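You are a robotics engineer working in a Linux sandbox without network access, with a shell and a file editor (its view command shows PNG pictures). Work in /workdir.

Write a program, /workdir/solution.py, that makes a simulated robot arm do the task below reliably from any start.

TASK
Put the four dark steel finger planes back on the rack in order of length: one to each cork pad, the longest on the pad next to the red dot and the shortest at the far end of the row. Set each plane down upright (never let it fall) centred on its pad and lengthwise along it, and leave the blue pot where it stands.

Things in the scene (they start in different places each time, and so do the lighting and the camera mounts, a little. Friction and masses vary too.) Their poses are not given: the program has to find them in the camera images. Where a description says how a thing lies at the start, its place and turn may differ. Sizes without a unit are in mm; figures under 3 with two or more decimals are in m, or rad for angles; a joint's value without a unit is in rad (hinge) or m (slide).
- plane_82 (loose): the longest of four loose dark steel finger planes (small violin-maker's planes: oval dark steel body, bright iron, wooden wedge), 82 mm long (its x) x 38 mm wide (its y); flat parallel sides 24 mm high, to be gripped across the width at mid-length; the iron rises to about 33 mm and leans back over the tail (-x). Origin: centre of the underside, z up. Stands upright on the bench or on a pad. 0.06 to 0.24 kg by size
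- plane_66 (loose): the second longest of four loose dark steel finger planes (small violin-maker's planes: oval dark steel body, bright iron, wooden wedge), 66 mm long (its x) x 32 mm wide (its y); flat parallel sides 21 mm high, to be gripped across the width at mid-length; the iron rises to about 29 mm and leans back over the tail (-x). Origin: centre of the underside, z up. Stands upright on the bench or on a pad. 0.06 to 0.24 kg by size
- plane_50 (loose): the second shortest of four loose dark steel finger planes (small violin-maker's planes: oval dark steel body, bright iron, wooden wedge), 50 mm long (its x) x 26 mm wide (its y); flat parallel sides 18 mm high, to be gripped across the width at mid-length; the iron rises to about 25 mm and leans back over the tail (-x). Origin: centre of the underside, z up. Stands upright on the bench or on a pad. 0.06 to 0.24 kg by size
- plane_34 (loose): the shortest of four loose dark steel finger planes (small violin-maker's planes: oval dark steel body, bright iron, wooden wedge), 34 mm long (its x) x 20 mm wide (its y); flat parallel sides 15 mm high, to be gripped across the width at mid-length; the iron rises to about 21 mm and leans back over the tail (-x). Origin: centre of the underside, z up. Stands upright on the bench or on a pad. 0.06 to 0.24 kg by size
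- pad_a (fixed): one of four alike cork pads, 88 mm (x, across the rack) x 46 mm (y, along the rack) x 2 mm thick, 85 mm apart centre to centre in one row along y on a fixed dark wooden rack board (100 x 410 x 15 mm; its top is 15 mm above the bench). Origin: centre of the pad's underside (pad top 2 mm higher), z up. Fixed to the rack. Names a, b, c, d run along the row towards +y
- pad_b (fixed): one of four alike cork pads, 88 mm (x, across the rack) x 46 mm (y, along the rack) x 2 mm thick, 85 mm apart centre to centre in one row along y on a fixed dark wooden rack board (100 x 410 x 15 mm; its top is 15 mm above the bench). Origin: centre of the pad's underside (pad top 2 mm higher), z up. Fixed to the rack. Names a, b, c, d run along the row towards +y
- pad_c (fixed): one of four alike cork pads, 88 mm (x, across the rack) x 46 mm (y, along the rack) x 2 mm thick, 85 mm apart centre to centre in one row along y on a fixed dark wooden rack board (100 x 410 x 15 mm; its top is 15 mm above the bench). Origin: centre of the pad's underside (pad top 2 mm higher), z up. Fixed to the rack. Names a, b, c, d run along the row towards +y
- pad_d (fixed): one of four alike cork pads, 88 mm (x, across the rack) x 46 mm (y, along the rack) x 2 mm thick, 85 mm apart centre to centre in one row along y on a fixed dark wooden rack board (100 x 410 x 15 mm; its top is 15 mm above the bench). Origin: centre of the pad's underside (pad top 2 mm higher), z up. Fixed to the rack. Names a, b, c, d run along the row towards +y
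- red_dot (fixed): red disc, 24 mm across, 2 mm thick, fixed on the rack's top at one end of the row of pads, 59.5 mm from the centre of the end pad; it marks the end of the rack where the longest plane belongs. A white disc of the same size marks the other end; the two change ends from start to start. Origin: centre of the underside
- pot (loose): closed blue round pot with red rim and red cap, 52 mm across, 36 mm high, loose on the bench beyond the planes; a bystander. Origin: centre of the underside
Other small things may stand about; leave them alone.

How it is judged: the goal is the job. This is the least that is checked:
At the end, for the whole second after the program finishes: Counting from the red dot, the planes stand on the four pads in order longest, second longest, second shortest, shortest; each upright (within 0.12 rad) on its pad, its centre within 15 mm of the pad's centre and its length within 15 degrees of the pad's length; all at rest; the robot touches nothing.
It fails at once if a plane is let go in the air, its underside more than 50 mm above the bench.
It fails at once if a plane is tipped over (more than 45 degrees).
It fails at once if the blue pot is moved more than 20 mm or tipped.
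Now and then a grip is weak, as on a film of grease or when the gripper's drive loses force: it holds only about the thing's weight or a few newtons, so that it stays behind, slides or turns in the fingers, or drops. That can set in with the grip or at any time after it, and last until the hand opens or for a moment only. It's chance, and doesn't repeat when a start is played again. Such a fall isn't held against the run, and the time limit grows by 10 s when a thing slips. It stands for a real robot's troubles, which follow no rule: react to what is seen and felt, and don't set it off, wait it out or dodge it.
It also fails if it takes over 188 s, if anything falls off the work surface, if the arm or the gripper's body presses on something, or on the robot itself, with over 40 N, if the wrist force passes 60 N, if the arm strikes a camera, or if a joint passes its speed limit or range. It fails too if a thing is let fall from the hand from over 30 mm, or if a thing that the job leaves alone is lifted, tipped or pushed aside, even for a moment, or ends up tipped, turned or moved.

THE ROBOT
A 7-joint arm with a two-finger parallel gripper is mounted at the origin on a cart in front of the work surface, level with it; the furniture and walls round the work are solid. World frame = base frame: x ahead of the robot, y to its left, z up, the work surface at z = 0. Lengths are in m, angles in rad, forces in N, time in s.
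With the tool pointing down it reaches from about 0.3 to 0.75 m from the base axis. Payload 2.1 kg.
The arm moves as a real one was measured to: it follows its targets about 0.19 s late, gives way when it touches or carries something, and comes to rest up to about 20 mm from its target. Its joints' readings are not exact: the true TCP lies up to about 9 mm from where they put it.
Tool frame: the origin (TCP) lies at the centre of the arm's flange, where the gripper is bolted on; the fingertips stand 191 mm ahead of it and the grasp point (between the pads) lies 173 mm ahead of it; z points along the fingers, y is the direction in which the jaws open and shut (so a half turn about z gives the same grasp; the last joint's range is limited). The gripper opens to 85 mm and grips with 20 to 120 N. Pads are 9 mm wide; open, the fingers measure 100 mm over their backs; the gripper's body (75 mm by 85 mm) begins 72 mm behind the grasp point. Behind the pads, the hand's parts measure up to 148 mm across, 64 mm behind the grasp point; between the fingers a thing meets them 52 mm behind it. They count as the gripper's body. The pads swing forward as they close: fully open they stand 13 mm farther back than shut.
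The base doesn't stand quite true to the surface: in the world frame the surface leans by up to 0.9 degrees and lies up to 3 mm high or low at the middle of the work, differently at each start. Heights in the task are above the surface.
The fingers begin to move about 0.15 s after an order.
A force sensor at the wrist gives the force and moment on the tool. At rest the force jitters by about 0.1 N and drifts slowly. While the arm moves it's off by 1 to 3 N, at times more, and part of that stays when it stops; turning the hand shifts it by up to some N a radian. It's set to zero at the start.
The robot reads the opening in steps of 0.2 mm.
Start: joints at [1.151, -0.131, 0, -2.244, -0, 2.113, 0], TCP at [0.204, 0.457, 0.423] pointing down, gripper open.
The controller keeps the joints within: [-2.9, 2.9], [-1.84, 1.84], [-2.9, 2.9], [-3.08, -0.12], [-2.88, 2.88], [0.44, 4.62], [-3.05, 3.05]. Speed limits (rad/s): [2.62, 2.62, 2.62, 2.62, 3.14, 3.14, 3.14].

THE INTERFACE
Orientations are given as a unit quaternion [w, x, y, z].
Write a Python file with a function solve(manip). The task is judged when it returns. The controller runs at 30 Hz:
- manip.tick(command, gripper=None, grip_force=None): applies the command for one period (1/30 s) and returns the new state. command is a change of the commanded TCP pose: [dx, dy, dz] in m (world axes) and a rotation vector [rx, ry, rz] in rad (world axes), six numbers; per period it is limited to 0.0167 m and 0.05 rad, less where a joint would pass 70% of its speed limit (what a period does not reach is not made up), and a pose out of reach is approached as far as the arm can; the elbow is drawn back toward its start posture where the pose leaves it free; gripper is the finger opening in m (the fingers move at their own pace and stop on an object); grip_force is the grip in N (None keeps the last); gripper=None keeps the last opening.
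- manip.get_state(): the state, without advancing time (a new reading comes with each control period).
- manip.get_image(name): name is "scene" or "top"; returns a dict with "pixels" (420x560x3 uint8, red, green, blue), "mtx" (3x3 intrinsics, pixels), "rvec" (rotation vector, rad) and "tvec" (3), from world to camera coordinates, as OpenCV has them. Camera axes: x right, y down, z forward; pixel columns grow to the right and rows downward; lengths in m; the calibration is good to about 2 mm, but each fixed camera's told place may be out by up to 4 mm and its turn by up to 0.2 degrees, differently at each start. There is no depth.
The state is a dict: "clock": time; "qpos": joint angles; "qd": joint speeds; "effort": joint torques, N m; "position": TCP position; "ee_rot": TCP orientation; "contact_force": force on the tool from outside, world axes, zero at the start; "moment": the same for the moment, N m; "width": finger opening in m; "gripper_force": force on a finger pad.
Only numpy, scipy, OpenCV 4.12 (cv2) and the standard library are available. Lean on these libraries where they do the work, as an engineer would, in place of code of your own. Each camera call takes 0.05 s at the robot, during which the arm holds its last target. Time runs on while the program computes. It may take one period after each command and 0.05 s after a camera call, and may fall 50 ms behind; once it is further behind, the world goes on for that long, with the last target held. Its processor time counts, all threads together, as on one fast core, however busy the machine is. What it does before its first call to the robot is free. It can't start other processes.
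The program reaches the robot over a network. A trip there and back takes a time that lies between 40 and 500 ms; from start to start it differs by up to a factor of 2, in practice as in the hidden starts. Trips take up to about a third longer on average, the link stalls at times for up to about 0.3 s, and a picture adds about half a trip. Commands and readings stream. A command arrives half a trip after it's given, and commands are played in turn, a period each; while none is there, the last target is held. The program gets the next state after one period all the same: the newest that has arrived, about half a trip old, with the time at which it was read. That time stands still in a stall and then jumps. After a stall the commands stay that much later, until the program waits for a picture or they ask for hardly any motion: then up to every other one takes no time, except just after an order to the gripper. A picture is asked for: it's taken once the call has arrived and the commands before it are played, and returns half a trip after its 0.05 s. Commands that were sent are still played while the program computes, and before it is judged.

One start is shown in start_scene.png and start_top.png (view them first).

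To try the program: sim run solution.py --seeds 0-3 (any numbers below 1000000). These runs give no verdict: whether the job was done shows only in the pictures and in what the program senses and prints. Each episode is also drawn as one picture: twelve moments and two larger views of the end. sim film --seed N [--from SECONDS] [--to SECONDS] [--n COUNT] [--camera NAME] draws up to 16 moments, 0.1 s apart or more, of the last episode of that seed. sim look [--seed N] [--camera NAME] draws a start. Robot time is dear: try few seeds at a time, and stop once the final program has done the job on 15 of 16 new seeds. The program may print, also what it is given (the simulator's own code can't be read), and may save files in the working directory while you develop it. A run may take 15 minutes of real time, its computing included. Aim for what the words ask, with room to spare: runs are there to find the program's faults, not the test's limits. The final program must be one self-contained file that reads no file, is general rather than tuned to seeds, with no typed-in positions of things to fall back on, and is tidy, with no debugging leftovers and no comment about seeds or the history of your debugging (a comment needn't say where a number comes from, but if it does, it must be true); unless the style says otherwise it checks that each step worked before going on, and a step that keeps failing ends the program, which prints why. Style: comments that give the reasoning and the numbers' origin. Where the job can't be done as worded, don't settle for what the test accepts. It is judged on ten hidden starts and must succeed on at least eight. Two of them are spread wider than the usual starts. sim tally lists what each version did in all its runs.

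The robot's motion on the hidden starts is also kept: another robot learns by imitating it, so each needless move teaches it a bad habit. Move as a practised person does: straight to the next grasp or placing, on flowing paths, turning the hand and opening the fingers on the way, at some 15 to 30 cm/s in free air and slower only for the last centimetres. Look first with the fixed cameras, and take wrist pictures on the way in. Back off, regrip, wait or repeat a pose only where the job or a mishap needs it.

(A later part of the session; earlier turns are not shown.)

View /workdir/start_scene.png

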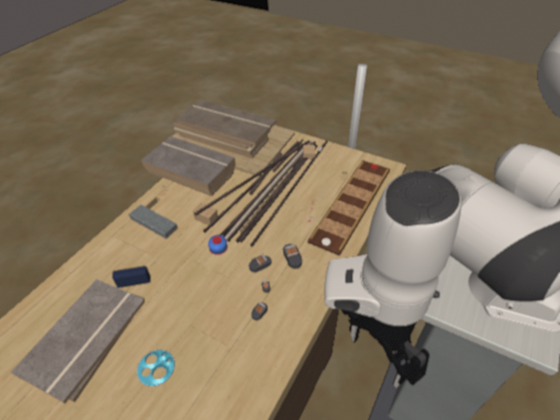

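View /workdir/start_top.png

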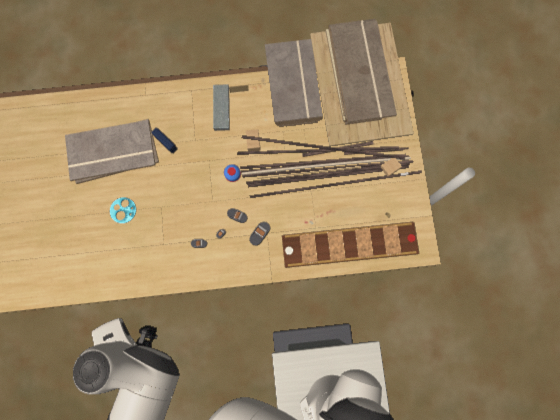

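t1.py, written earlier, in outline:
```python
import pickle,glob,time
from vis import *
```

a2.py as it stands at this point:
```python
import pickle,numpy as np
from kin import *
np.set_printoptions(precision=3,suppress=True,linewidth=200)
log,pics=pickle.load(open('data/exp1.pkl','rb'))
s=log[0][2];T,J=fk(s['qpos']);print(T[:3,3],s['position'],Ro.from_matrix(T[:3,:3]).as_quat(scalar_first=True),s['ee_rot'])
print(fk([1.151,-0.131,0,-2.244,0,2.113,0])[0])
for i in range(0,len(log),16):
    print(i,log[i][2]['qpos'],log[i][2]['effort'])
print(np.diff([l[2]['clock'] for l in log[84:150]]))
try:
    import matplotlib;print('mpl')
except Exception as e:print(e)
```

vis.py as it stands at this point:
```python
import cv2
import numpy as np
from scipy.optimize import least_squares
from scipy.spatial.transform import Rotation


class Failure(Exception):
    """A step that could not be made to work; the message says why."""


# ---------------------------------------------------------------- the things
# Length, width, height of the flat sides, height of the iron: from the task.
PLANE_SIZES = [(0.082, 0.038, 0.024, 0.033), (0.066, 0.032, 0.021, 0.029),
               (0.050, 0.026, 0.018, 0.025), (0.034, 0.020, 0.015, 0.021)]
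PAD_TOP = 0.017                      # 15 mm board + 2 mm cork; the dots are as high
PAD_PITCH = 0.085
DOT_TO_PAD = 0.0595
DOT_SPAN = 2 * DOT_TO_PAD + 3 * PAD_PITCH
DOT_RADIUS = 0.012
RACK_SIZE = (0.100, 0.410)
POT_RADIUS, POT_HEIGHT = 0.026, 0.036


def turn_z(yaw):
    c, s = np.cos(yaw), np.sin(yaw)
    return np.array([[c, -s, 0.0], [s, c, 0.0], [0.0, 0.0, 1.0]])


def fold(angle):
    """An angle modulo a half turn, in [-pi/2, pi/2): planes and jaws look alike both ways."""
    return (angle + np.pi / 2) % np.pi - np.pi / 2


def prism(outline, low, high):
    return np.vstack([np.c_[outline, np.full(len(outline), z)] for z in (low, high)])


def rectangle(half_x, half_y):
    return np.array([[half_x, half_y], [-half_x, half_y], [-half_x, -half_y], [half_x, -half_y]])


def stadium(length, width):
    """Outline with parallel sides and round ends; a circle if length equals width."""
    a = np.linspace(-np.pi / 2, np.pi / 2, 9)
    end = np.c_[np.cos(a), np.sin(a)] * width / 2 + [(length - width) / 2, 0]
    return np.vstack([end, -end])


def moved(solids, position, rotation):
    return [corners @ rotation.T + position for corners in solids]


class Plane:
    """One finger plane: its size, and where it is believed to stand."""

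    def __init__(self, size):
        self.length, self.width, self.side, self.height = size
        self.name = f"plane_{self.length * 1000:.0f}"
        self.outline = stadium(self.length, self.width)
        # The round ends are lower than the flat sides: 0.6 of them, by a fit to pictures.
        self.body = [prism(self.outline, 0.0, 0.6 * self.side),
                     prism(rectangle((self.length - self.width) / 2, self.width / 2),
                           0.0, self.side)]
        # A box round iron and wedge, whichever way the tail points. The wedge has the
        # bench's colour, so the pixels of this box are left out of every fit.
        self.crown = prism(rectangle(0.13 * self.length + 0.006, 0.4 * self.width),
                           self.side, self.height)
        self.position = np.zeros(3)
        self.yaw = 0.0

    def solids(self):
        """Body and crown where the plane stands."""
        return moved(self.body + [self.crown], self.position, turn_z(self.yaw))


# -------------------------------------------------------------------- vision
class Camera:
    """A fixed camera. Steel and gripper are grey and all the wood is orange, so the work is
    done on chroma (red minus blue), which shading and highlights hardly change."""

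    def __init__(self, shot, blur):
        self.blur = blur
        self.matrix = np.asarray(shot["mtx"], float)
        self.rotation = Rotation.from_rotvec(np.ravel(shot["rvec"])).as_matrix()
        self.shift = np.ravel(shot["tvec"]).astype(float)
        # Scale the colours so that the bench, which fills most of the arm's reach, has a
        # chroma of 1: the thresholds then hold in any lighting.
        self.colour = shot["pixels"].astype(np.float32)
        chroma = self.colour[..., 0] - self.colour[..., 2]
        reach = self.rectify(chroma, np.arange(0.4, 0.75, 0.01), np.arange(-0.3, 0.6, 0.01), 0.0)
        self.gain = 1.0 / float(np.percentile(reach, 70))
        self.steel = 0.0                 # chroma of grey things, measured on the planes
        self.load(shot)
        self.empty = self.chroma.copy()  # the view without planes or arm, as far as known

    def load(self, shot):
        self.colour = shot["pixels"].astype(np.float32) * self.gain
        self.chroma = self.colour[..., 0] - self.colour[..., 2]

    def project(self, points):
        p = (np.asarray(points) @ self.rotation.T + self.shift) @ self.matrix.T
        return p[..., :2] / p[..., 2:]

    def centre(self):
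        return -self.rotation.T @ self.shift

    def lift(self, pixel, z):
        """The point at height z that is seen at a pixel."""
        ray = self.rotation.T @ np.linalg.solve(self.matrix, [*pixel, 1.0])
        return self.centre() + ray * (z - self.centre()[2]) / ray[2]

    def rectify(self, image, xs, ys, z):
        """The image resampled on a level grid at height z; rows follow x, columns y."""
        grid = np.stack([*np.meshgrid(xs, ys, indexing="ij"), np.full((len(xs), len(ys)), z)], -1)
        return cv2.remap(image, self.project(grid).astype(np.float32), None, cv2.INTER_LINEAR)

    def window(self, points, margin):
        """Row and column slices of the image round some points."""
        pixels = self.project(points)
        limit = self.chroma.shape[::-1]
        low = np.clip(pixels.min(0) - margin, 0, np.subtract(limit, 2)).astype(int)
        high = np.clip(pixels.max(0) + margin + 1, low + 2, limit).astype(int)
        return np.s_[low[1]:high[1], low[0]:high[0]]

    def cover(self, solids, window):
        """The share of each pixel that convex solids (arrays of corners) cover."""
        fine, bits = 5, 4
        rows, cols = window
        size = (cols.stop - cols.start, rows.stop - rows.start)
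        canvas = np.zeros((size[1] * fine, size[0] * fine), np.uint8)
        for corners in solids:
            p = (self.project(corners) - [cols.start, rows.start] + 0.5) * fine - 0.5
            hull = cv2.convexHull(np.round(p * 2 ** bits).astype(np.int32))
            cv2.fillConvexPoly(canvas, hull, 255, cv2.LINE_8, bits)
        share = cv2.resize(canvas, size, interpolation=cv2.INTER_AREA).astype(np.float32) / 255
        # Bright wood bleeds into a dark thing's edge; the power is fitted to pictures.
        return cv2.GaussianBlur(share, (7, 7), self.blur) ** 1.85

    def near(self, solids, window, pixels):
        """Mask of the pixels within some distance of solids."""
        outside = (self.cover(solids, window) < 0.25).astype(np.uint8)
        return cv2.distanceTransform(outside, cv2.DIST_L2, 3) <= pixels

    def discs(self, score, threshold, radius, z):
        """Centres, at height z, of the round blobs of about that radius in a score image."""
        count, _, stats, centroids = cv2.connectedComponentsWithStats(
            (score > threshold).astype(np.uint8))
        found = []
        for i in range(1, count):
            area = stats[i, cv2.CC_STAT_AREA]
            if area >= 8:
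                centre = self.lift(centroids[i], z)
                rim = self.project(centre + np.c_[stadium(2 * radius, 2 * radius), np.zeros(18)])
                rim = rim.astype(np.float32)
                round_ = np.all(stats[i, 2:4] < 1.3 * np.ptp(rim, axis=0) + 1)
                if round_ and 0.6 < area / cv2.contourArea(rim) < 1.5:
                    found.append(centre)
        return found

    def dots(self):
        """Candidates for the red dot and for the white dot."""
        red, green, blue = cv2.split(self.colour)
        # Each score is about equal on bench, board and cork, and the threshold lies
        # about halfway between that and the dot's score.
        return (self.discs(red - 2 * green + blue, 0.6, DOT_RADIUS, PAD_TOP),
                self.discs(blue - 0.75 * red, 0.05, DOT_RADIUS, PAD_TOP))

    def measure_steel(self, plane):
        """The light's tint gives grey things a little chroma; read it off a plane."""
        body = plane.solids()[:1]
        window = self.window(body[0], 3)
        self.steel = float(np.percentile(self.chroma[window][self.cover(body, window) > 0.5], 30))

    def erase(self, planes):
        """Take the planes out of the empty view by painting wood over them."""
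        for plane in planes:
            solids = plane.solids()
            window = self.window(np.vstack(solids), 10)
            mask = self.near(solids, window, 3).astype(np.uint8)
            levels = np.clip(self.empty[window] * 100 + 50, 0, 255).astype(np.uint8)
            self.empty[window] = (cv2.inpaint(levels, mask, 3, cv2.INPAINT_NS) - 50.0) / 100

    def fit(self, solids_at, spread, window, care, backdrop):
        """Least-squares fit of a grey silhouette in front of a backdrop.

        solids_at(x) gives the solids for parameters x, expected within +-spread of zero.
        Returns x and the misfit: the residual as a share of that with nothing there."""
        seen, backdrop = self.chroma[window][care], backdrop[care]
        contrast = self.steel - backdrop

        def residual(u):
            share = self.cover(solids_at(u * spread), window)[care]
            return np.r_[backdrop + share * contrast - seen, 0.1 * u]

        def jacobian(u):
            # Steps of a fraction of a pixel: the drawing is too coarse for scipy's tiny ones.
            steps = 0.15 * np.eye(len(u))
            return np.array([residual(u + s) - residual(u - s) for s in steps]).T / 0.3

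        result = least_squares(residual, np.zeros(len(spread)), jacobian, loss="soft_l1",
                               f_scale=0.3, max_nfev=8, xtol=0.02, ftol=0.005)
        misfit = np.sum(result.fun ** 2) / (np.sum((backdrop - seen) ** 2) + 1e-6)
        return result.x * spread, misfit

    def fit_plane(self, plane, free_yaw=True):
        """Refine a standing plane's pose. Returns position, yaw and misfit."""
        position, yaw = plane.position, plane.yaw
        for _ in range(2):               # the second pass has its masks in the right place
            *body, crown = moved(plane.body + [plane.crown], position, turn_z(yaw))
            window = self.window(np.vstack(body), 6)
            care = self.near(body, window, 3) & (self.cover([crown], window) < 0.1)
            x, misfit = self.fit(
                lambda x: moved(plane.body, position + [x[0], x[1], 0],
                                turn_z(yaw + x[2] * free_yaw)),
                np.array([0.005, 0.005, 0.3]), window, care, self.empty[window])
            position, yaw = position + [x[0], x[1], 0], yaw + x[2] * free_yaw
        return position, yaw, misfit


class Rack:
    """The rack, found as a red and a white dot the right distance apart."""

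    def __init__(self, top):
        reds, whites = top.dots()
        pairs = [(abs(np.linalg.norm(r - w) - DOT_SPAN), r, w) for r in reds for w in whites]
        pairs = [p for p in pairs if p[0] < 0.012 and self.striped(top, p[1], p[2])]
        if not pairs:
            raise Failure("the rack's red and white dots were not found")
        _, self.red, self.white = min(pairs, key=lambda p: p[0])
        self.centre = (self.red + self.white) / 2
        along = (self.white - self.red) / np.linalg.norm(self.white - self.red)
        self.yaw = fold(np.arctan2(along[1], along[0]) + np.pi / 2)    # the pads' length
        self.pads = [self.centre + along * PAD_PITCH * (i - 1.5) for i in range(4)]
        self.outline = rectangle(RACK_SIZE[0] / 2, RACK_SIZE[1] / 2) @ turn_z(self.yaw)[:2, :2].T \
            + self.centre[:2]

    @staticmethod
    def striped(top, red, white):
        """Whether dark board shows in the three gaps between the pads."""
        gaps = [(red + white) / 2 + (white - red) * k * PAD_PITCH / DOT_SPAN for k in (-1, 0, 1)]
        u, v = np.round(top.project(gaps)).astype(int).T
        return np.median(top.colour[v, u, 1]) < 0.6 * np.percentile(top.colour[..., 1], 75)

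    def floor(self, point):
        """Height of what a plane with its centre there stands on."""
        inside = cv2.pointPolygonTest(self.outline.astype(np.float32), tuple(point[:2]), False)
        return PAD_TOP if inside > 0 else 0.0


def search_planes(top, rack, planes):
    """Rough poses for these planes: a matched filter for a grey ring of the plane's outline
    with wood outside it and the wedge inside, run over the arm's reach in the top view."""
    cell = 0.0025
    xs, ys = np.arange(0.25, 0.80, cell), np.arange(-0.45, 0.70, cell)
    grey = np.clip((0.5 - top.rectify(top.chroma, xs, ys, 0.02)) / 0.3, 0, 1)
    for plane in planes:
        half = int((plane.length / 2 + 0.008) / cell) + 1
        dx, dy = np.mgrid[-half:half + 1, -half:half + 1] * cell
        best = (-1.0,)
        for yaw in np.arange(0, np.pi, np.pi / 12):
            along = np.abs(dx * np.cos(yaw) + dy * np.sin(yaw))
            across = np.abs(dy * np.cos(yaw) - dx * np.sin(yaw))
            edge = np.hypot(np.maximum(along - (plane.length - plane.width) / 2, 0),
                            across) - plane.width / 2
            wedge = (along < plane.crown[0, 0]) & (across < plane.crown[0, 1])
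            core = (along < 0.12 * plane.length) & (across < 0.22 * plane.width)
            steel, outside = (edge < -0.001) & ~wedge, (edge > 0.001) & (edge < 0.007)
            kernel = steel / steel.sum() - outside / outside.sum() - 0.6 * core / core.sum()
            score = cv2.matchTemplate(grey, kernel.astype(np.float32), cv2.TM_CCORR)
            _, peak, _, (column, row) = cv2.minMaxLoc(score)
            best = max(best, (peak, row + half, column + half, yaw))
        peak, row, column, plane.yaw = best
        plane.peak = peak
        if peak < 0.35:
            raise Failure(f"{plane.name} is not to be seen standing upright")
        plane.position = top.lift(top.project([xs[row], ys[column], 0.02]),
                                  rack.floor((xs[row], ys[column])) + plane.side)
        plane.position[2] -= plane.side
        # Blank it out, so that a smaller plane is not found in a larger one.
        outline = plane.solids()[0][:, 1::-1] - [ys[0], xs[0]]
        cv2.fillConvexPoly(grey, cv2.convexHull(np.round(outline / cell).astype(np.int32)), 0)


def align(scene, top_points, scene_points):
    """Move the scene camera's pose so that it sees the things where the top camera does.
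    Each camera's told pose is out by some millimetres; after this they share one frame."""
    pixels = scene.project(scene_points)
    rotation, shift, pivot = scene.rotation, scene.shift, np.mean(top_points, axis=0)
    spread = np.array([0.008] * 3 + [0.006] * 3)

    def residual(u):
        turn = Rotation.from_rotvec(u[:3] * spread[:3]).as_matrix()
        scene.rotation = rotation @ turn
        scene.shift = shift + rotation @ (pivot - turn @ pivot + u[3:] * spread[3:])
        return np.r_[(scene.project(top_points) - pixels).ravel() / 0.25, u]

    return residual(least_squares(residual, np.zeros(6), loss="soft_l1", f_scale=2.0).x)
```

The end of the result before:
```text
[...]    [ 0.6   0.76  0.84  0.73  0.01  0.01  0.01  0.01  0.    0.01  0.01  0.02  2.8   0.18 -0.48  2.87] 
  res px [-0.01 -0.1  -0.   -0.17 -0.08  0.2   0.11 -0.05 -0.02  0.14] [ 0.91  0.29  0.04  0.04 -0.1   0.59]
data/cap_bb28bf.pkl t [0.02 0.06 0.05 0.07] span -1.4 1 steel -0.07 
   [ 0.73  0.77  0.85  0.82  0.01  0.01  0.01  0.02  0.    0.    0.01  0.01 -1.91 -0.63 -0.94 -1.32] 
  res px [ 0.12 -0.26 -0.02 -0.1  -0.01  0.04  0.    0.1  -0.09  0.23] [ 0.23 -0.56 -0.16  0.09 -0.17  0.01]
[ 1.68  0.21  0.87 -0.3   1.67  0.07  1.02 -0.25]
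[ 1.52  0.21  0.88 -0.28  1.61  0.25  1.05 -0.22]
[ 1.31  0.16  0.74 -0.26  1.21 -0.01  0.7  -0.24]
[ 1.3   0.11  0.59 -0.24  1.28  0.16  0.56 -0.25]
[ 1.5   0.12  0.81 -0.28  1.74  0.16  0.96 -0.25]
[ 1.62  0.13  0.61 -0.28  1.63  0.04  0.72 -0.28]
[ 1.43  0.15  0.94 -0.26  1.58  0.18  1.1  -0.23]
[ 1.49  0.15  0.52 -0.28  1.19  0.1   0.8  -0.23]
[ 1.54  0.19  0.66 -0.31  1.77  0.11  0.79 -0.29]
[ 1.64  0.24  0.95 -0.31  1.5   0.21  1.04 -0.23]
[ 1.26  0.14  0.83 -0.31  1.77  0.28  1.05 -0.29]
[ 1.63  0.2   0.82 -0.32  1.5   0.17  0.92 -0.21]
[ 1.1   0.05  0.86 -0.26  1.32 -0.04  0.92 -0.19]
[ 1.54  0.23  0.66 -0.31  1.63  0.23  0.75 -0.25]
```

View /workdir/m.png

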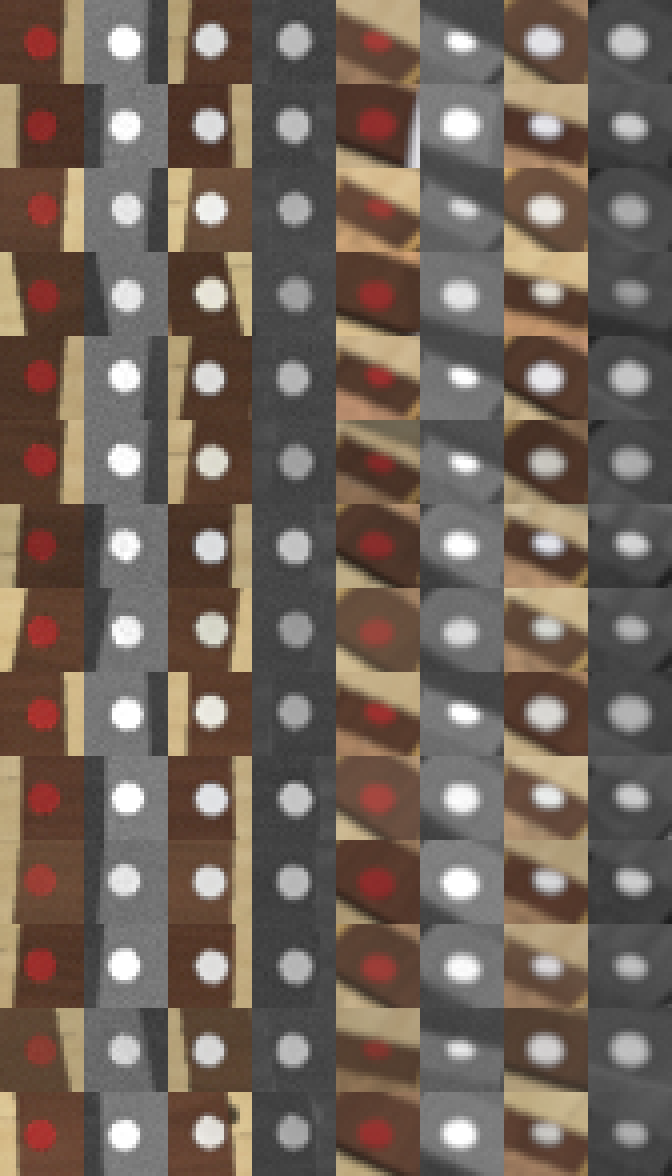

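```bash
cd /workdir; sed -i 's/blue, 0.6, DOT_RADIUS, PAD_TOP)/blue, 0.7, DOT_RADIUS, PAD_TOP - 0.001)/; s/red, 0.05, DOT_RADIUS, PAD_TOP)/red, 0.25, DOT_RADIUS, PAD_TOP - 0.001)/; s/0.6 < area \/ cv2.contourArea(rim) < 1.5/0.5 < area \/ cv2.contourArea(rim) < 1.8/' vis.py; python3 t1.py | grep res
cat > t5.py <<'E'
from t1 import *
log,pics=pickle.load(open('data/exp1.pkl','rb'))
top,sc,rack,pl=survey(pics[1][1],pics[0][1])
def slab(pts,hx): return np.array([[s*hx,y,h] for y,h in pts for s in (1,-1)])
def hand(w,x):
    # mm, h up from the fingertip
    t,hw,y1,h1,y2,h2,y3,h3,h4,hl,ky,kh,dw=x
    a=w*500+dw;sw=np.sqrt(57.5**2-(w*500-5.7)**2);up=57.2-sw
    ang=np.arcsin((w*500-5.7)/57.5)
    out=[slab([(a,0),(a+t,0),(a+t,38),(a,38)],4.5),
         slab([(a+2,h1),(a+t+y1,h1),(a+y2,h2),(a+y3,h3),(a+y3-5,h3+8),(a+2,h4)],hw),
         slab([(a+1,44),(a+14,44),(19,44+sw),(7,44+sw)],hl),
         slab([(a+y3-12,h3),(a+y3,h3),(ky+(a-25)*.3,kh),(ky-12+(a-25)*.3,kh)],hw*.7),
         slab([(0,95-up),(42,95-up),(42,170),(0,170)],30)]
    out=[(o+[0,0,up])*1e-3 for o in out]
    return out+[o*[1,-1,1] for o in out]
x0=np.array([7.5,8,2,25,25,40,32,50,55,15,65,90,0.])
V=[]
for n,im,s,k in pics[2:]:
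    if n!='scene':continue
    R=Rotation.from_quat(s['ee_rot'],scalar_first=True).as_matrix();tip=s['position']+.191*R[:,2]
    V.append([im,R@np.diag([1,-1,-1]),tip,s['width'],np.array([-.007,.003,0])])
def prep(v,x):
    im,R,tip,w,d=v;sc.load(im)
    low=[p for p in moved([q for i,q in enumerate(hand(w,x)) if i%5<2],tip+d,R)]
    win=sc.window(np.vstack(low),10);b=sc.empty[win].copy()
    for p in pl:
        a=sc.cover(p.solids(),win);b=b*(1-a)+a*sc.steel
    care=sc.near(low,win,5)
    return win,care,b,sc.chroma[win].copy()
x=x0.copy()
for it in range(4):
    for v in V:
        win,care,b,ch=prep(v,x);im,R,tip,w,d=v;H=hand(w,x)
        e,m=sc.fit(lambda u:moved(H,tip+d+[u[0],u[1],0],R),np.array([.005,.005]),win,care,b);v[4]=d+[*e,0]
        if it==3:print(v[4]*1e3,round(m,3),tip)
    P=[prep(v,x) for v in V]
    def res(z):
        return np.concatenate([(b+sc.cover(moved(hand(v[3],z[:13]),v[2]+v[4]+[z[13]*1e-3,z[14]*1e-3,0],v[1]),win)*(sc.steel-b)-ch)[care] for v,(win,care,b,ch) in zip(V,P)]+[.02*(z[:13]-x0)])
    r=least_squares(res,np.r_[x,0,0],lambda z:np.array([res(z+s)-res(z-s) for s in np.eye(15)]).T/2,loss='soft_l1',f_scale=.3,max_nfev=10);x=r.x[:13];print(r.x,np.std(r.fun))
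out=[]
for v in V:
    im,R,tip,w,d=v;sc.load(im);u=sc.project(tip+d+[0,0,.03]).astype(int);win=np.s_[u[1]-30:u[1]+30,u[0]-30:u[0]+30]
    a=sc.cover(moved(hand(w,x),tip+d,R),win);b=sc.empty[win]
    out.append(np.vstack([sc.colour[win][...,::-1]/sc.gain,np.dstack([(sc.chroma[win]-b-a*(sc.steel-b))*120+128]*3)]))
while len(out)%6:out.append(0*out[0])
cv2.imwrite('m.png',cv2.resize(np.clip(np.vstack([np.hstack(out[i:i+6]) for i in (0,6)]),0,255).astype('uint8'),None,fx=5,fy=5,interpolation=0))
E
python3 t5.py
```

View /workdir/m.png

```text
  res px [-0.11  0.02  0.15 -0.21  0.01  0.11 -0.19  0.15 -0.01  0.06  0.14 -0.17] [ 0.46  1.08  0.24 -0.07 -0.08  0.15]
  res px [-0.06 -0.06 -0.03 -0.01  0.03  0.03  0.04 -0.23 -0.    0.12  0.01  0.12] [ 0.09  0.54  0.02 -0.01  0.07  0.05]
  res px [-0.15 -0.04  0.21  0.02 -0.11  0.05  0.06 -0.03 -0.15  0.04  0.16 -0.06] [ 0.17  0.23  0.32 -0.09 -0.14 -0.08]
  res px [ 0.02 -0.   -0.02 -0.02 -0.04  0.    0.07 -0.01 -0.03  0.12 -0.01 -0.09] [ 0.01  0.53  0.09  0.03 -0.15 -0.21]
  res px [ 0.   -0.07  0.06  0.04  0.04 -0.23  0.02  0.12  0.07  0.06 -0.21  0.08] [-0.05 -0.15  0.15 -0.11  0.11  0.12]
  res px [-0.18 -0.2   0.07  0.15 -0.18 -0.07  1.16  1.74 -0.29 -0.22  0.02 -0.19] [-0.21  1.07  0.32 -0.08 -0.03 -0.1 ]
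  res px [ 0.13 -0.19 -0.06  0.   -0.09 -0.03 -0.07  0.14 -0.06 -0.04  0.17  0.11] [ 0.46 -0.12  0.27 -0.06 -0.12  0.13]
  res px [ 0.16 -0.18 -0.05  0.02 -0.14  0.13  0.11  0.07 -0.07  0.04  0.01 -0.09] [ 0.33  0.07  0.1   0.04 -0.27 -0.09]
  res px [ 0.04  0.02 -0.1  -0.17 -0.04  0.03  0.06  0.13  0.   -0.01  0.05  0.  ] [ 0.32 -0.66 -0.1   0.09 -0.12  0.04]
  res px [ 0.22 -0.15 -0.1   0.   -0.06  0.12 -0.11  0.03  0.03  0.01  0.05 -0.03] [ 0.22  0.05  0.2  -0.01 -0.15 -0.06]
  res px [ 0.03 -0.18  0.01  0.05  0.03  0.02 -0.03  0.07 -0.13  0.04  0.09 -0.01] [ 0.19 -0.02 -0.07  0.07 -0.17 -0.08]
  res px [ 0.03 -0.06  0.01  0.02  0.02  0.07 -0.03 -0.08 -0.02  0.05] [ 0.14 -0.34 -0.1   0.1  -0.2  -0.13]
  res px [-0.05 -0.09  0.03  0.13 -0.03 -0.11 -0.07  0.17  0.11 -0.06 -0.01 -0.03] [ 0.17  0.44  0.16 -0.18  0.38  0.47]
  res px [ 0.19 -0.07  0.01 -0.04  0.01 -0.11 -0.01 -0.02 -0.03  0.05 -0.16  0.22] [ 0.14 -0.52  0.13 -0.06 -0.06  0.04]
t [0.02 0.05 0.05 0.07] span -0.3 2 steel -0.07 
   [ 0.66  0.83  0.85  0.85  0.01  0.01  0.01  0.01  0.01  0.01  0.01  0.01  0.42  0.58  2.16 -3.69] 
  res px [ 0.15 -0.13 -0.06 -0.01 -0.09  0.14  0.12  0.06 -0.08  0.03 -0.02 -0.11] [ 0.33 -0.    0.16 -0.02 -0.18 -0.01]
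[ 11.73  11.21 -11.36  16.84  27.1   53.63  37.06  64.29  36.06  13.95  61.6   95.87   0.68   0.64  -0.58] 0.25375598893418827
[ 12.88  13.08 -11.99  18.22  26.99  53.14  38.65  66.76  29.63  13.33  65.54 101.36   0.33   0.16  -0.89] 0.2404759452714137
[ 12.74  13.54 -12.01  17.61  27.13  52.58  38.87  68.11  28.13  13.31  66.81 106.93   0.32  -0.05   0.05] 0.24998553719880992
[ 5.36 -3.64  0.  ] 0.106 [0.4  0.32 0.04]
[ 4.84 -4.26  0.  ] 0.122 [0.4  0.33 0.01]
[ 0.79 -5.67  0.  ] 0.13 [0.41 0.33 0.03]
[ 1.23 -5.11  0.  ] 0.365 [0.41 0.33 0.03]
[ 3.15 -4.78  0.  ] 0.155 [0.56 0.29 0.04]
[ 2.62 -4.4   0.  ] 0.193 [0.55 0.29 0.01]
[ 2.57 -2.09  0.  ] 0.084 [0.5  0.06 0.05]
[ 4.71 -7.09  0.  ] 0.073 [ 0.46 -0.19  0.06]
[  9.01 -22.05   0.  ] 0.202 [ 0.39 -0.1   0.  ]
[  8.95 -20.54   0.  ] 0.176 [ 0.39 -0.1   0.1 ]
[ 12.82  13.84 -11.66  16.25  23.88  58.13  39.2   68.62  26.45  13.29  67.55 106.89   0.2    0.02  -0.05] 0.25194291669907043
```

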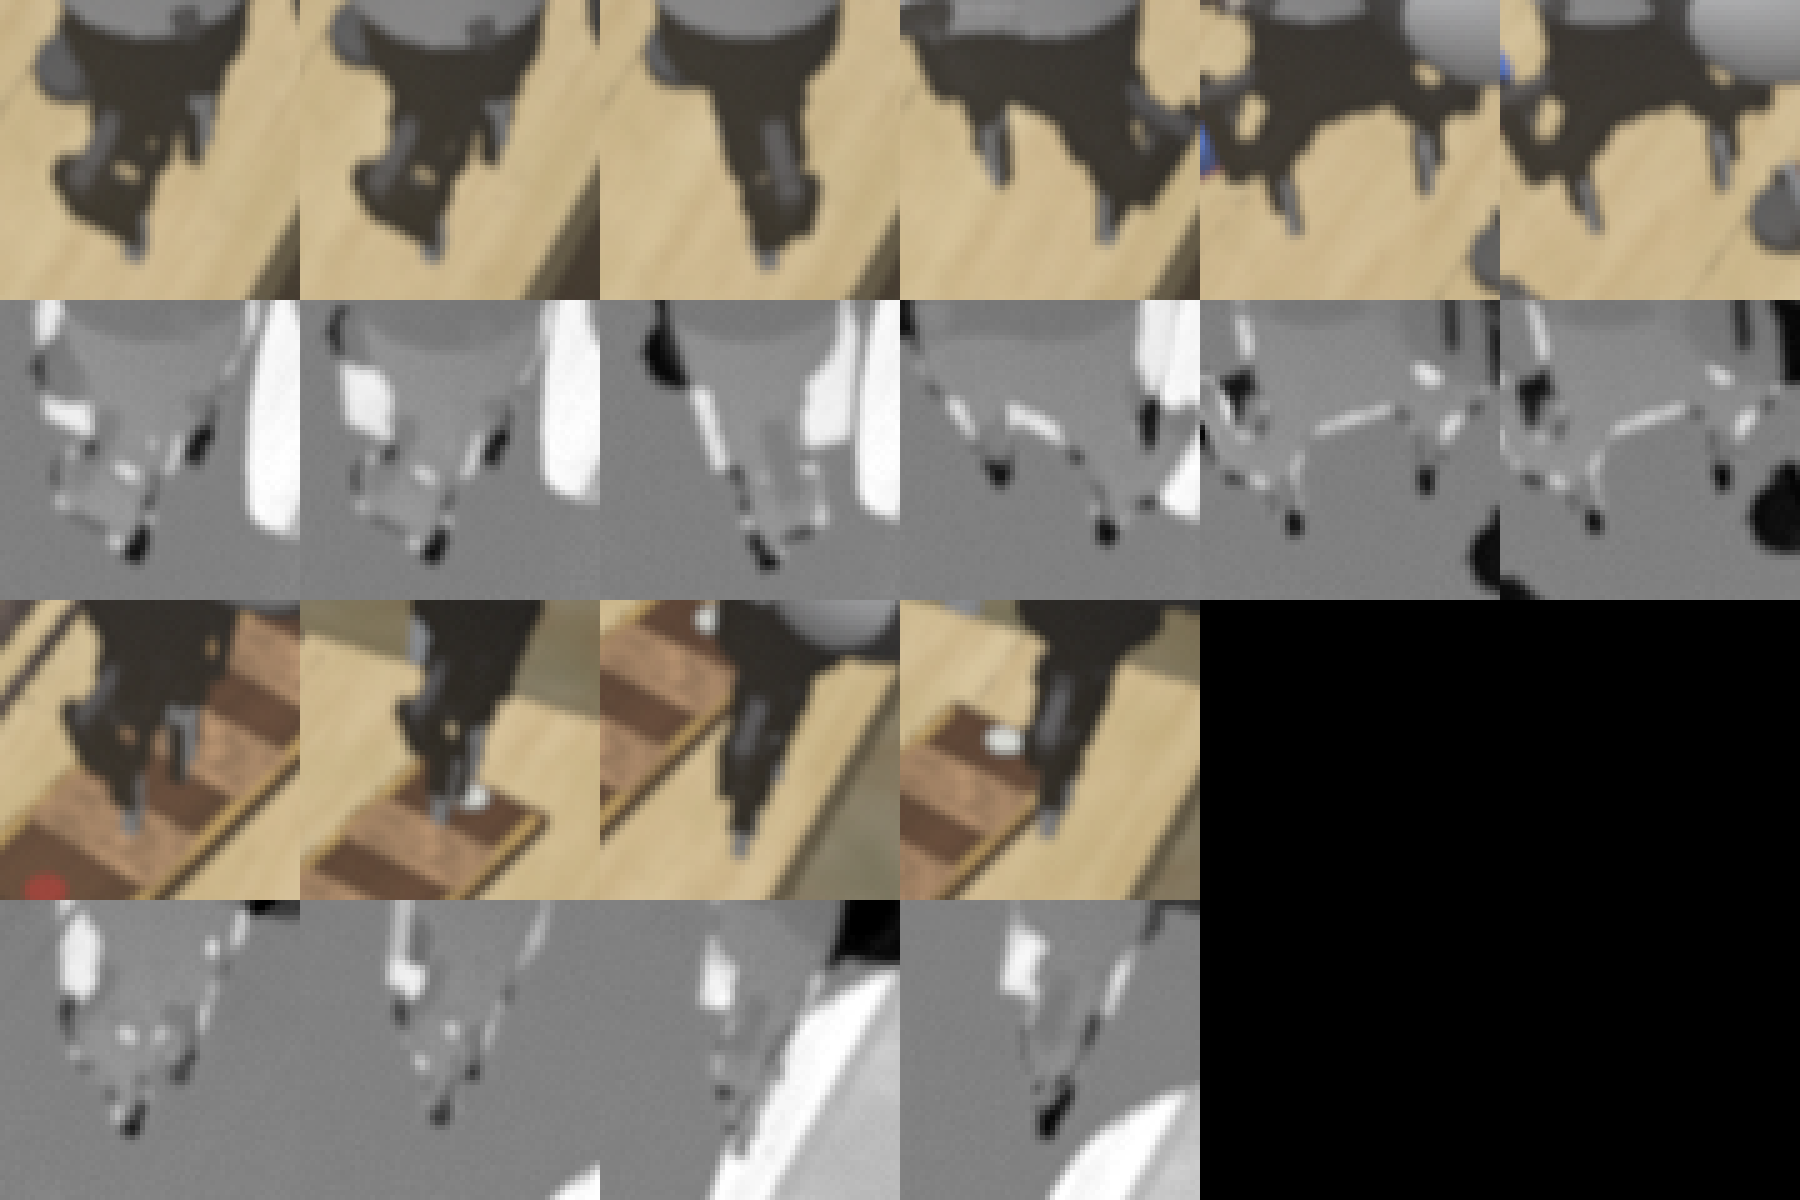

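```bash
cd /workdir; sed -n '1,/^def prep/p' t5.py | head -n -1 > t6.py; cat >> t6.py <<'E'
for v in V:
    sc.load(v[0]);sc.empty=np.where(sc.empty<.25,np.maximum(sc.empty,cv2.GaussianBlur(sc.chroma,(3,3),0)),sc.empty)
def pads(w,h0,h1,t=7.5,hw=4.5):
    a=w*500;up=57.2-np.sqrt(57.5**2-(a-5.7)**2)
    o=(slab([(a,h0),(a+t,h0),(a+t,h1),(a,h1)],hw)+[0,0,up])*1e-3
    return [o,o*[1,-1,1]]
out=[];AL=[]
for v in V:
    im,R,tip,w,d=v;sc.load(im);d=np.array([-.008,.0,0])
    for it in range(3):
        near=min(moved(pads(w,0,10),tip+d,R),key=lambda p:np.linalg.norm(p.mean(0)-sc.centre()))
        win=sc.window(near,10);care=sc.near([near],win,3)
        e,m=sc.fit(lambda u:moved(pads(w,0,38),tip+d+[u[0],u[1],0],R),np.array([.005,.005]),win,care,sc.empty[win]);d=d+[*e,0]
    print(d*1e3,m);v[4]=d
    AL.append(np.clip(1-(sc.chroma-sc.steel)/np.maximum(sc.empty-sc.steel,.3),0,1)+(sc.empty<.3))
    u=sc.project(tip+d+[0,0,.04]).astype(int);o=cv2.resize((sc.colour[u[1]-25:u[1]+25,u[0]-30:u[0]+30,::-1]/sc.gain).astype('uint8'),None,fx=8,fy=8,interpolation=cv2.INTER_CUBIC)
    for p in moved(pads(w,0,38),tip+d,R):
        cv2.polylines(o,[cv2.convexHull(((sc.project(p)-u+[30.5,25.5])*8).astype(np.int32))],True,(0,255,0))
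    out.append(o)
X,Y,H=np.meshgrid(np.arange(-25,26.),np.arange(-20,70.),np.arange(109,-11.,-1),indexing='ij');occ=[]
for v,al in zip(V,AL):
    im,R,tip,w,d=v
    if w<.035:continue
    up=57.2-np.sqrt(57.5**2-(w*500-5.7)**2)
    for sx in (1,-1):
      for sy in (1,-1):
        P=np.stack([X*sx,(Y+w*500)*sy,H+up],-1)*1e-3@R.T+tip+d
        occ.append(cv2.remap(al.astype('f'),sc.project(P).reshape(-1,120,2).astype('f'),None,cv2.INTER_LINEAR).reshape(X.shape))
occ=np.clip(np.sort(occ,0)[1],0,1)
def show(a):
    a=cv2.resize((255-a*255).astype('uint8'),None,fx=4,fy=4,interpolation=0);a=np.dstack([a]*3);a[36::40]=(0,0,255);return a
A=show(occ.max(0).T);A[:,::40]=(0,0,255);B=show(occ.max(1).T);B[:,20::40]=(0,0,255)
c=np.zeros((480,1920,3),'uint8');c[:,:360]=A;c[:,400:604]=B
while len(out)%4:out.append(0*o)
cv2.imwrite('m.png',np.vstack([np.hstack(out[i:i+4]) for i in (0,4,8)]+[c]))
E
python3 t6.py
```

View /workdir/m.png

```text
t [0.03 0.06 0.05 0.07] span -0.3 2 steel -0.07 
   [ 0.66  0.83  0.85  0.85  0.01  0.01  0.01  0.01  0.01  0.01  0.01  0.01  0.42  0.58  2.16 -3.69] 
  res px [ 0.15 -0.13 -0.06 -0.01 -0.09  0.14  0.12  0.06 -0.08  0.03 -0.02 -0.11] [ 0.33 -0.    0.16 -0.02 -0.18 -0.01]
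[-3.98  4.63  0.  ] 0.05130074211649247
[-4.2   4.37  0.  ] 0.06585533673921305
[-3.55  5.55  0.  ] 0.10678134241129496
[-4.44  6.62  0.  ] 0.03889080841176881
[-5.88  7.51  0.  ] 0.06995128290921318
[-5.97  7.43  0.  ] 0.08528212022192722
[-4.94  9.15  0.  ] 0.03867387984913981
[-3.15 10.46  0.  ] 0.09478853190801688
[-3.76  7.29  0.  ] 0.39733847811303336
[-3.25 10.45  0.  ] 0.08253531738512185
```

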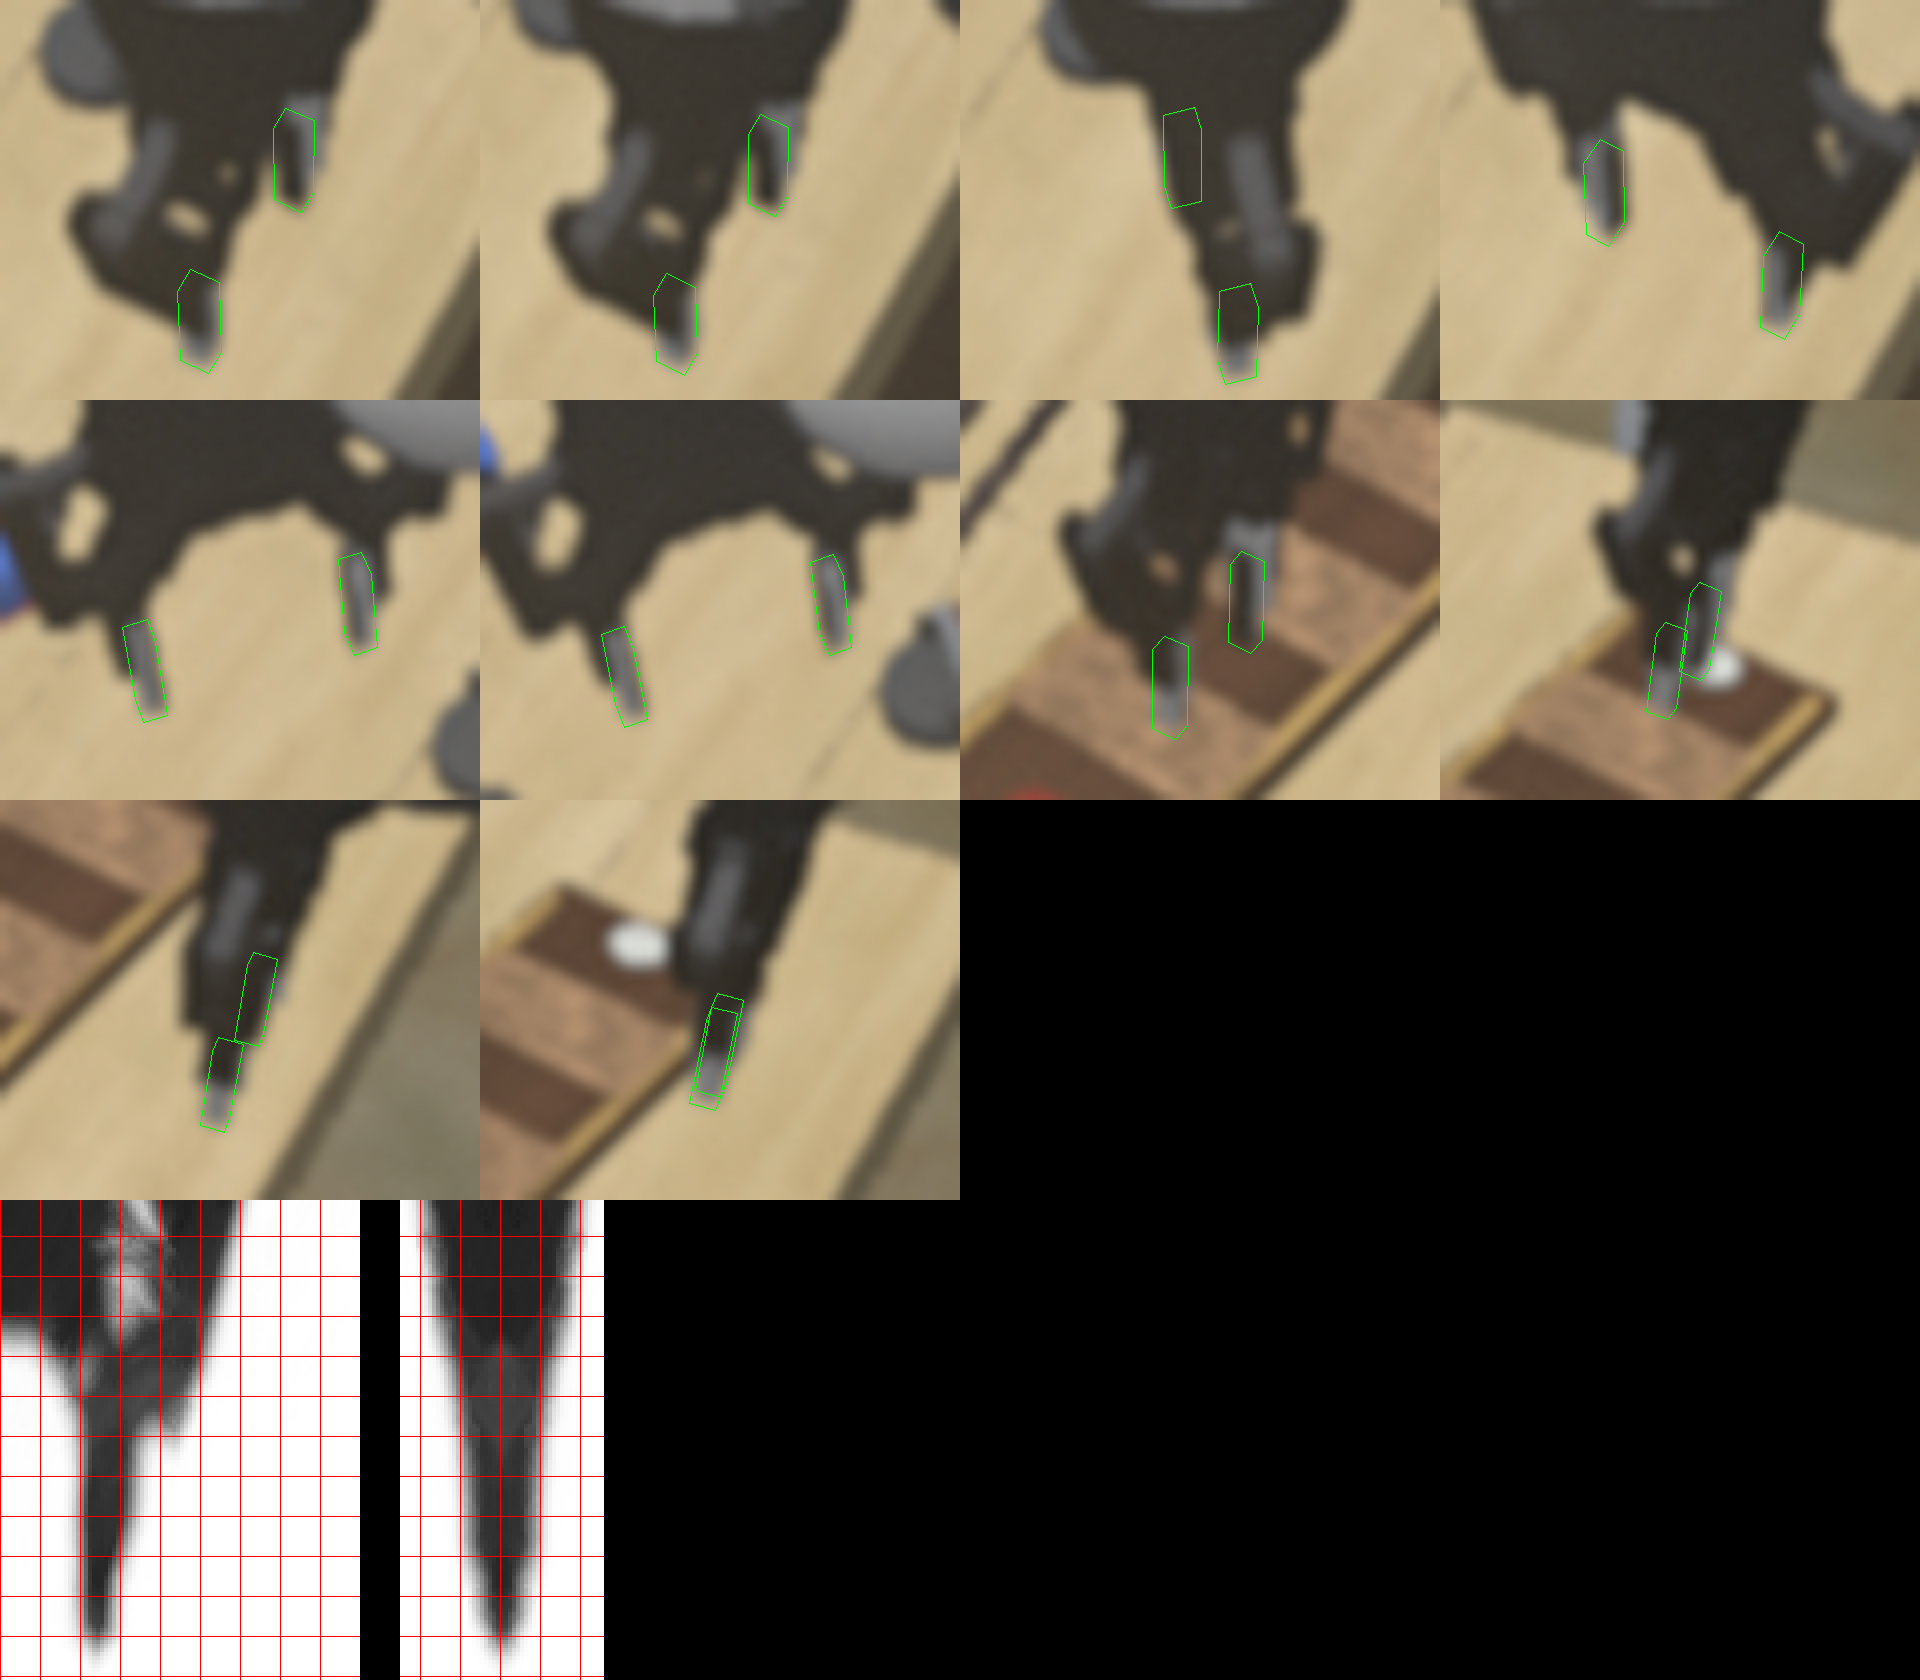

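```bash
cd /workdir; python3 - <<'E'
s=open('t5.py').read()
a=s.index("def slab");b=s.index("V=[]")
s=s[:a]+'''def slab(pts): return np.array([[s*hx,y,h] for y,h,hx in pts for s in (1,-1)])
def hand(w,x):
    hp,tb,hb,wb,ky,kh,kw,cy,ch,cs,lh,lw,bh,dw=x
    a=w*500+dw;sw=np.sqrt(57.5**2-(w*500-5.7)**2);up=57.2-sw
    out=[slab([(a,0,4.5),(a+7.5,0,4.5),(a+7.5,52,hp),(a,52,hp)]),
         slab([(a+7,hb-6,wb),(a+tb,hb,wb),(a+tb,60,wb),(a+7,60,wb)]),
         slab([(a+10,kh,kw),(a+ky,kh,kw),(cy+(a-25)*cs*.1,ch,kw),(cy-12+(a-25)*cs*.1,ch,kw)]),
         slab([(a+1,lh,lw),(a+14,lh,lw),(19,lh+sw,lw),(7,lh+sw,lw)]),
         slab([(0,bh-up,18),(35,bh-up,18),(42,170,36),(0,170,36)])]
    out=[(o+[0,0,up])*1e-3 for o in out]
    return out+[o*[1,-1,1] for o in out]
x0=np.array([9,13,22,6,28,55,12,68,105,7,56,16,105,0.])
'''+s[b:]
s=s.replace("np.array([-.007,.003,0])","np.array([-.004,.007,0])").replace("def prep(v,x):","for v in V:\n    sc.load(v[0]);sc.empty=np.where(sc.empty<.25,np.maximum(sc.empty,cv2.GaussianBlur(sc.chroma,(3,3),0)),sc.empty)\ndef prep(v,x):")
s=s.replace("z[:13]","z[:14]").replace("z[14]*","z[15]*").replace("z[13]*","z[14]*").replace("np.eye(15)","np.eye(16)").replace("r.x[:13]","r.x[:14]").replace("sc.near(low,win,5)","sc.near(low,win,5)&(sc.empty[win]>.25)")
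open('t5.py','w').write(s)
E
python3 t5.py
```

View /workdir/m.png

```text
t [0.02 0.06 0.05 0.07] span -0.3 2 steel -0.07 
   [ 0.66  0.83  0.85  0.85  0.01  0.01  0.01  0.01  0.01  0.01  0.01  0.01  0.42  0.58  2.16 -3.69] 
  res px [ 0.15 -0.13 -0.06 -0.01 -0.09  0.14  0.12  0.06 -0.08  0.03 -0.02 -0.11] [ 0.33 -0.    0.16 -0.02 -0.18 -0.01]
[  7.68  12.1   26.33   8.88  29.28  64.69  12.27  74.39 131.48  -2.87  58.75  12.27 107.85   0.04  -1.78   2.88] 0.12240513282295302
[  7.55  11.9   25.89   8.84  30.06  66.56  12.13  68.76 128.44  -2.03  60.17  11.81 108.75   0.06  -0.37   0.5 ] 0.1092417834996835
[  7.55  11.9   25.89   8.84  30.06  66.56  12.13  68.76 128.44  -2.03  60.17  11.8  108.75   0.06  -0.     0.  ] 0.10742640582302106
[-3.92  4.72  0.  ] 0.053 [0.4  0.32 0.04]
[-4.15  4.16  0.  ] 0.041 [0.4  0.33 0.01]
[-2.31  4.07  0.  ] 0.065 [0.41 0.33 0.03]
[-4.27  5.63  0.  ] 0.024 [0.41 0.33 0.03]
[-5.1   6.74  0.  ] 0.046 [0.56 0.29 0.04]
[-5.34  6.8   0.  ] 0.044 [0.55 0.29 0.01]
[-4.66  8.34  0.  ] 0.043 [0.5  0.06 0.05]
[-3.55 10.18  0.  ] 0.032 [ 0.46 -0.19  0.06]
[-3.43  6.43  0.  ] 0.063 [ 0.39 -0.1   0.  ]
[-3.29 11.34  0.  ] 0.016 [ 0.39 -0.1   0.1 ]
[  7.55  11.9   25.89   8.84  30.06  66.56  12.12  68.76 128.44  -2.03  60.17  11.8  108.75   0.06  -0.     0.  ] 0.10732904757803093
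```

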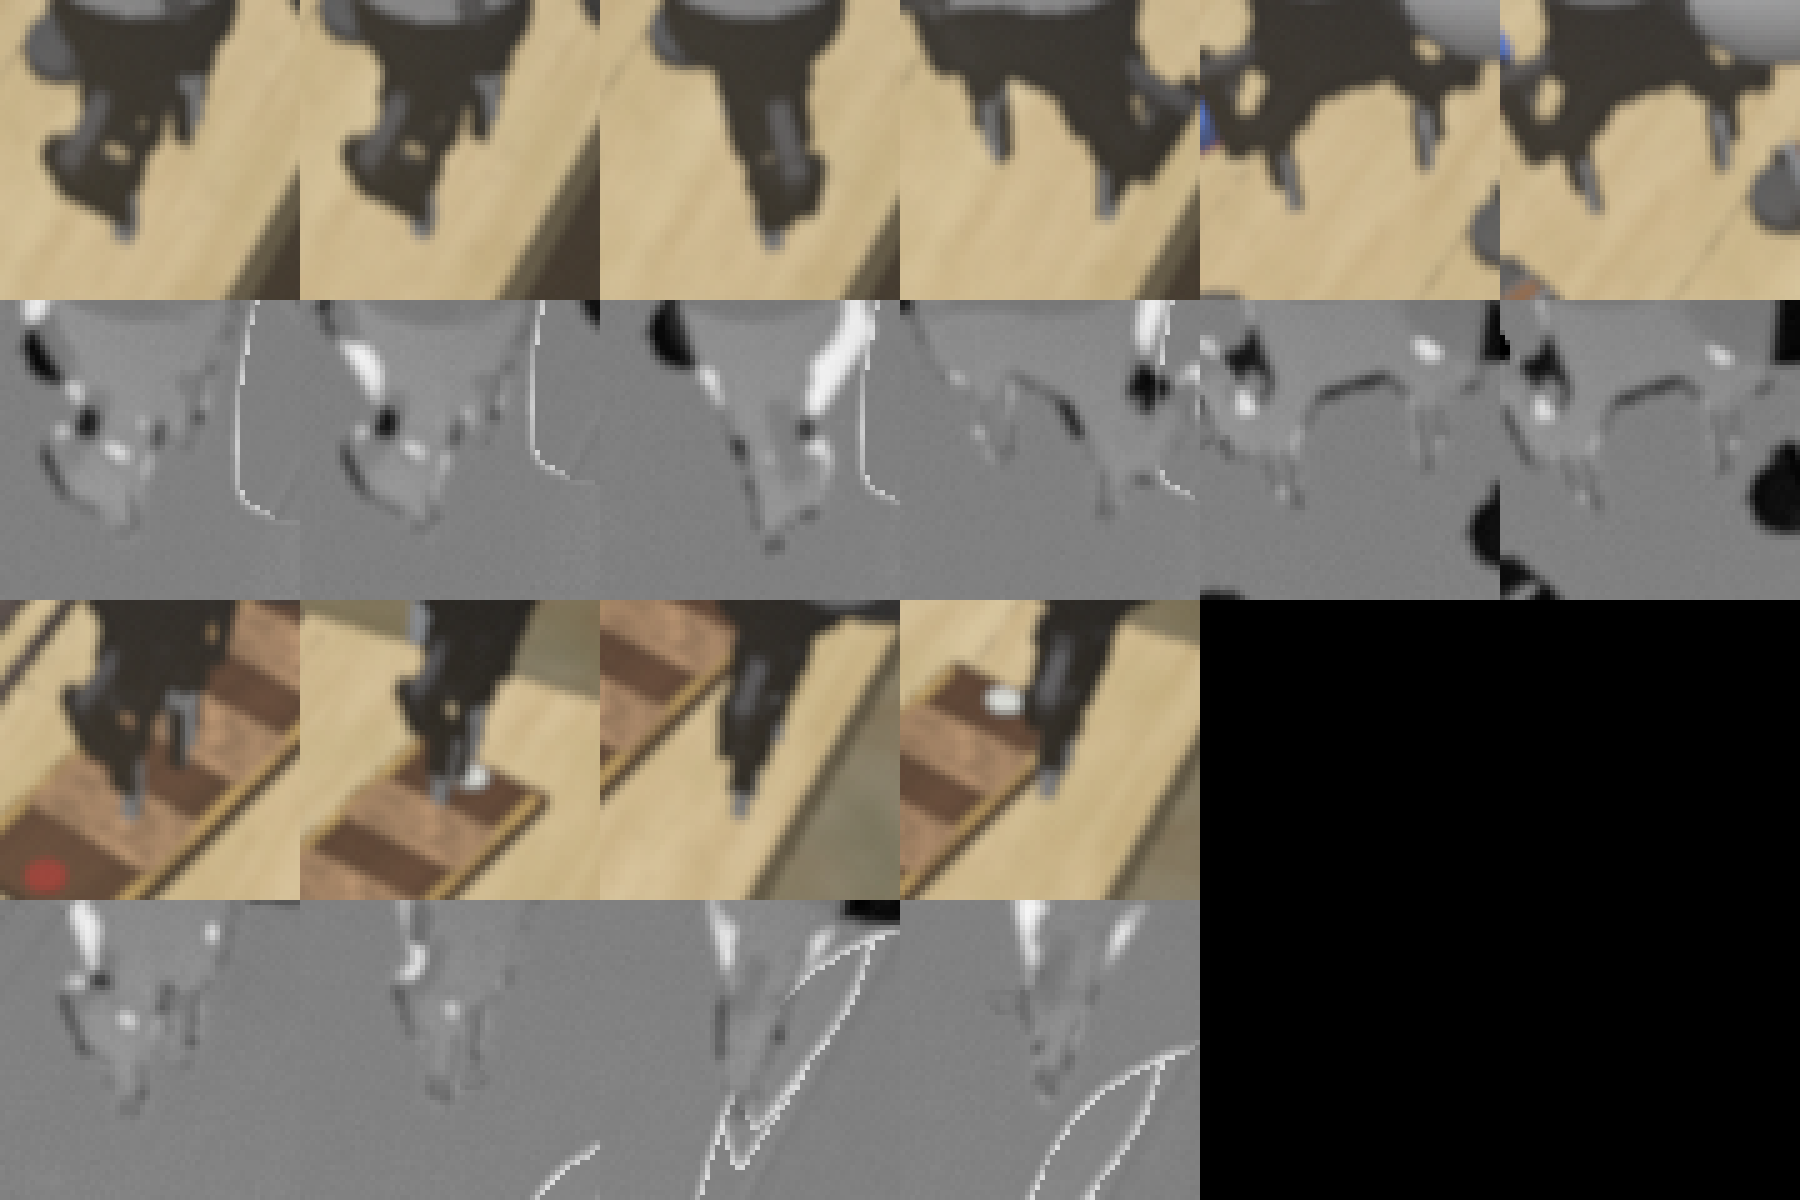

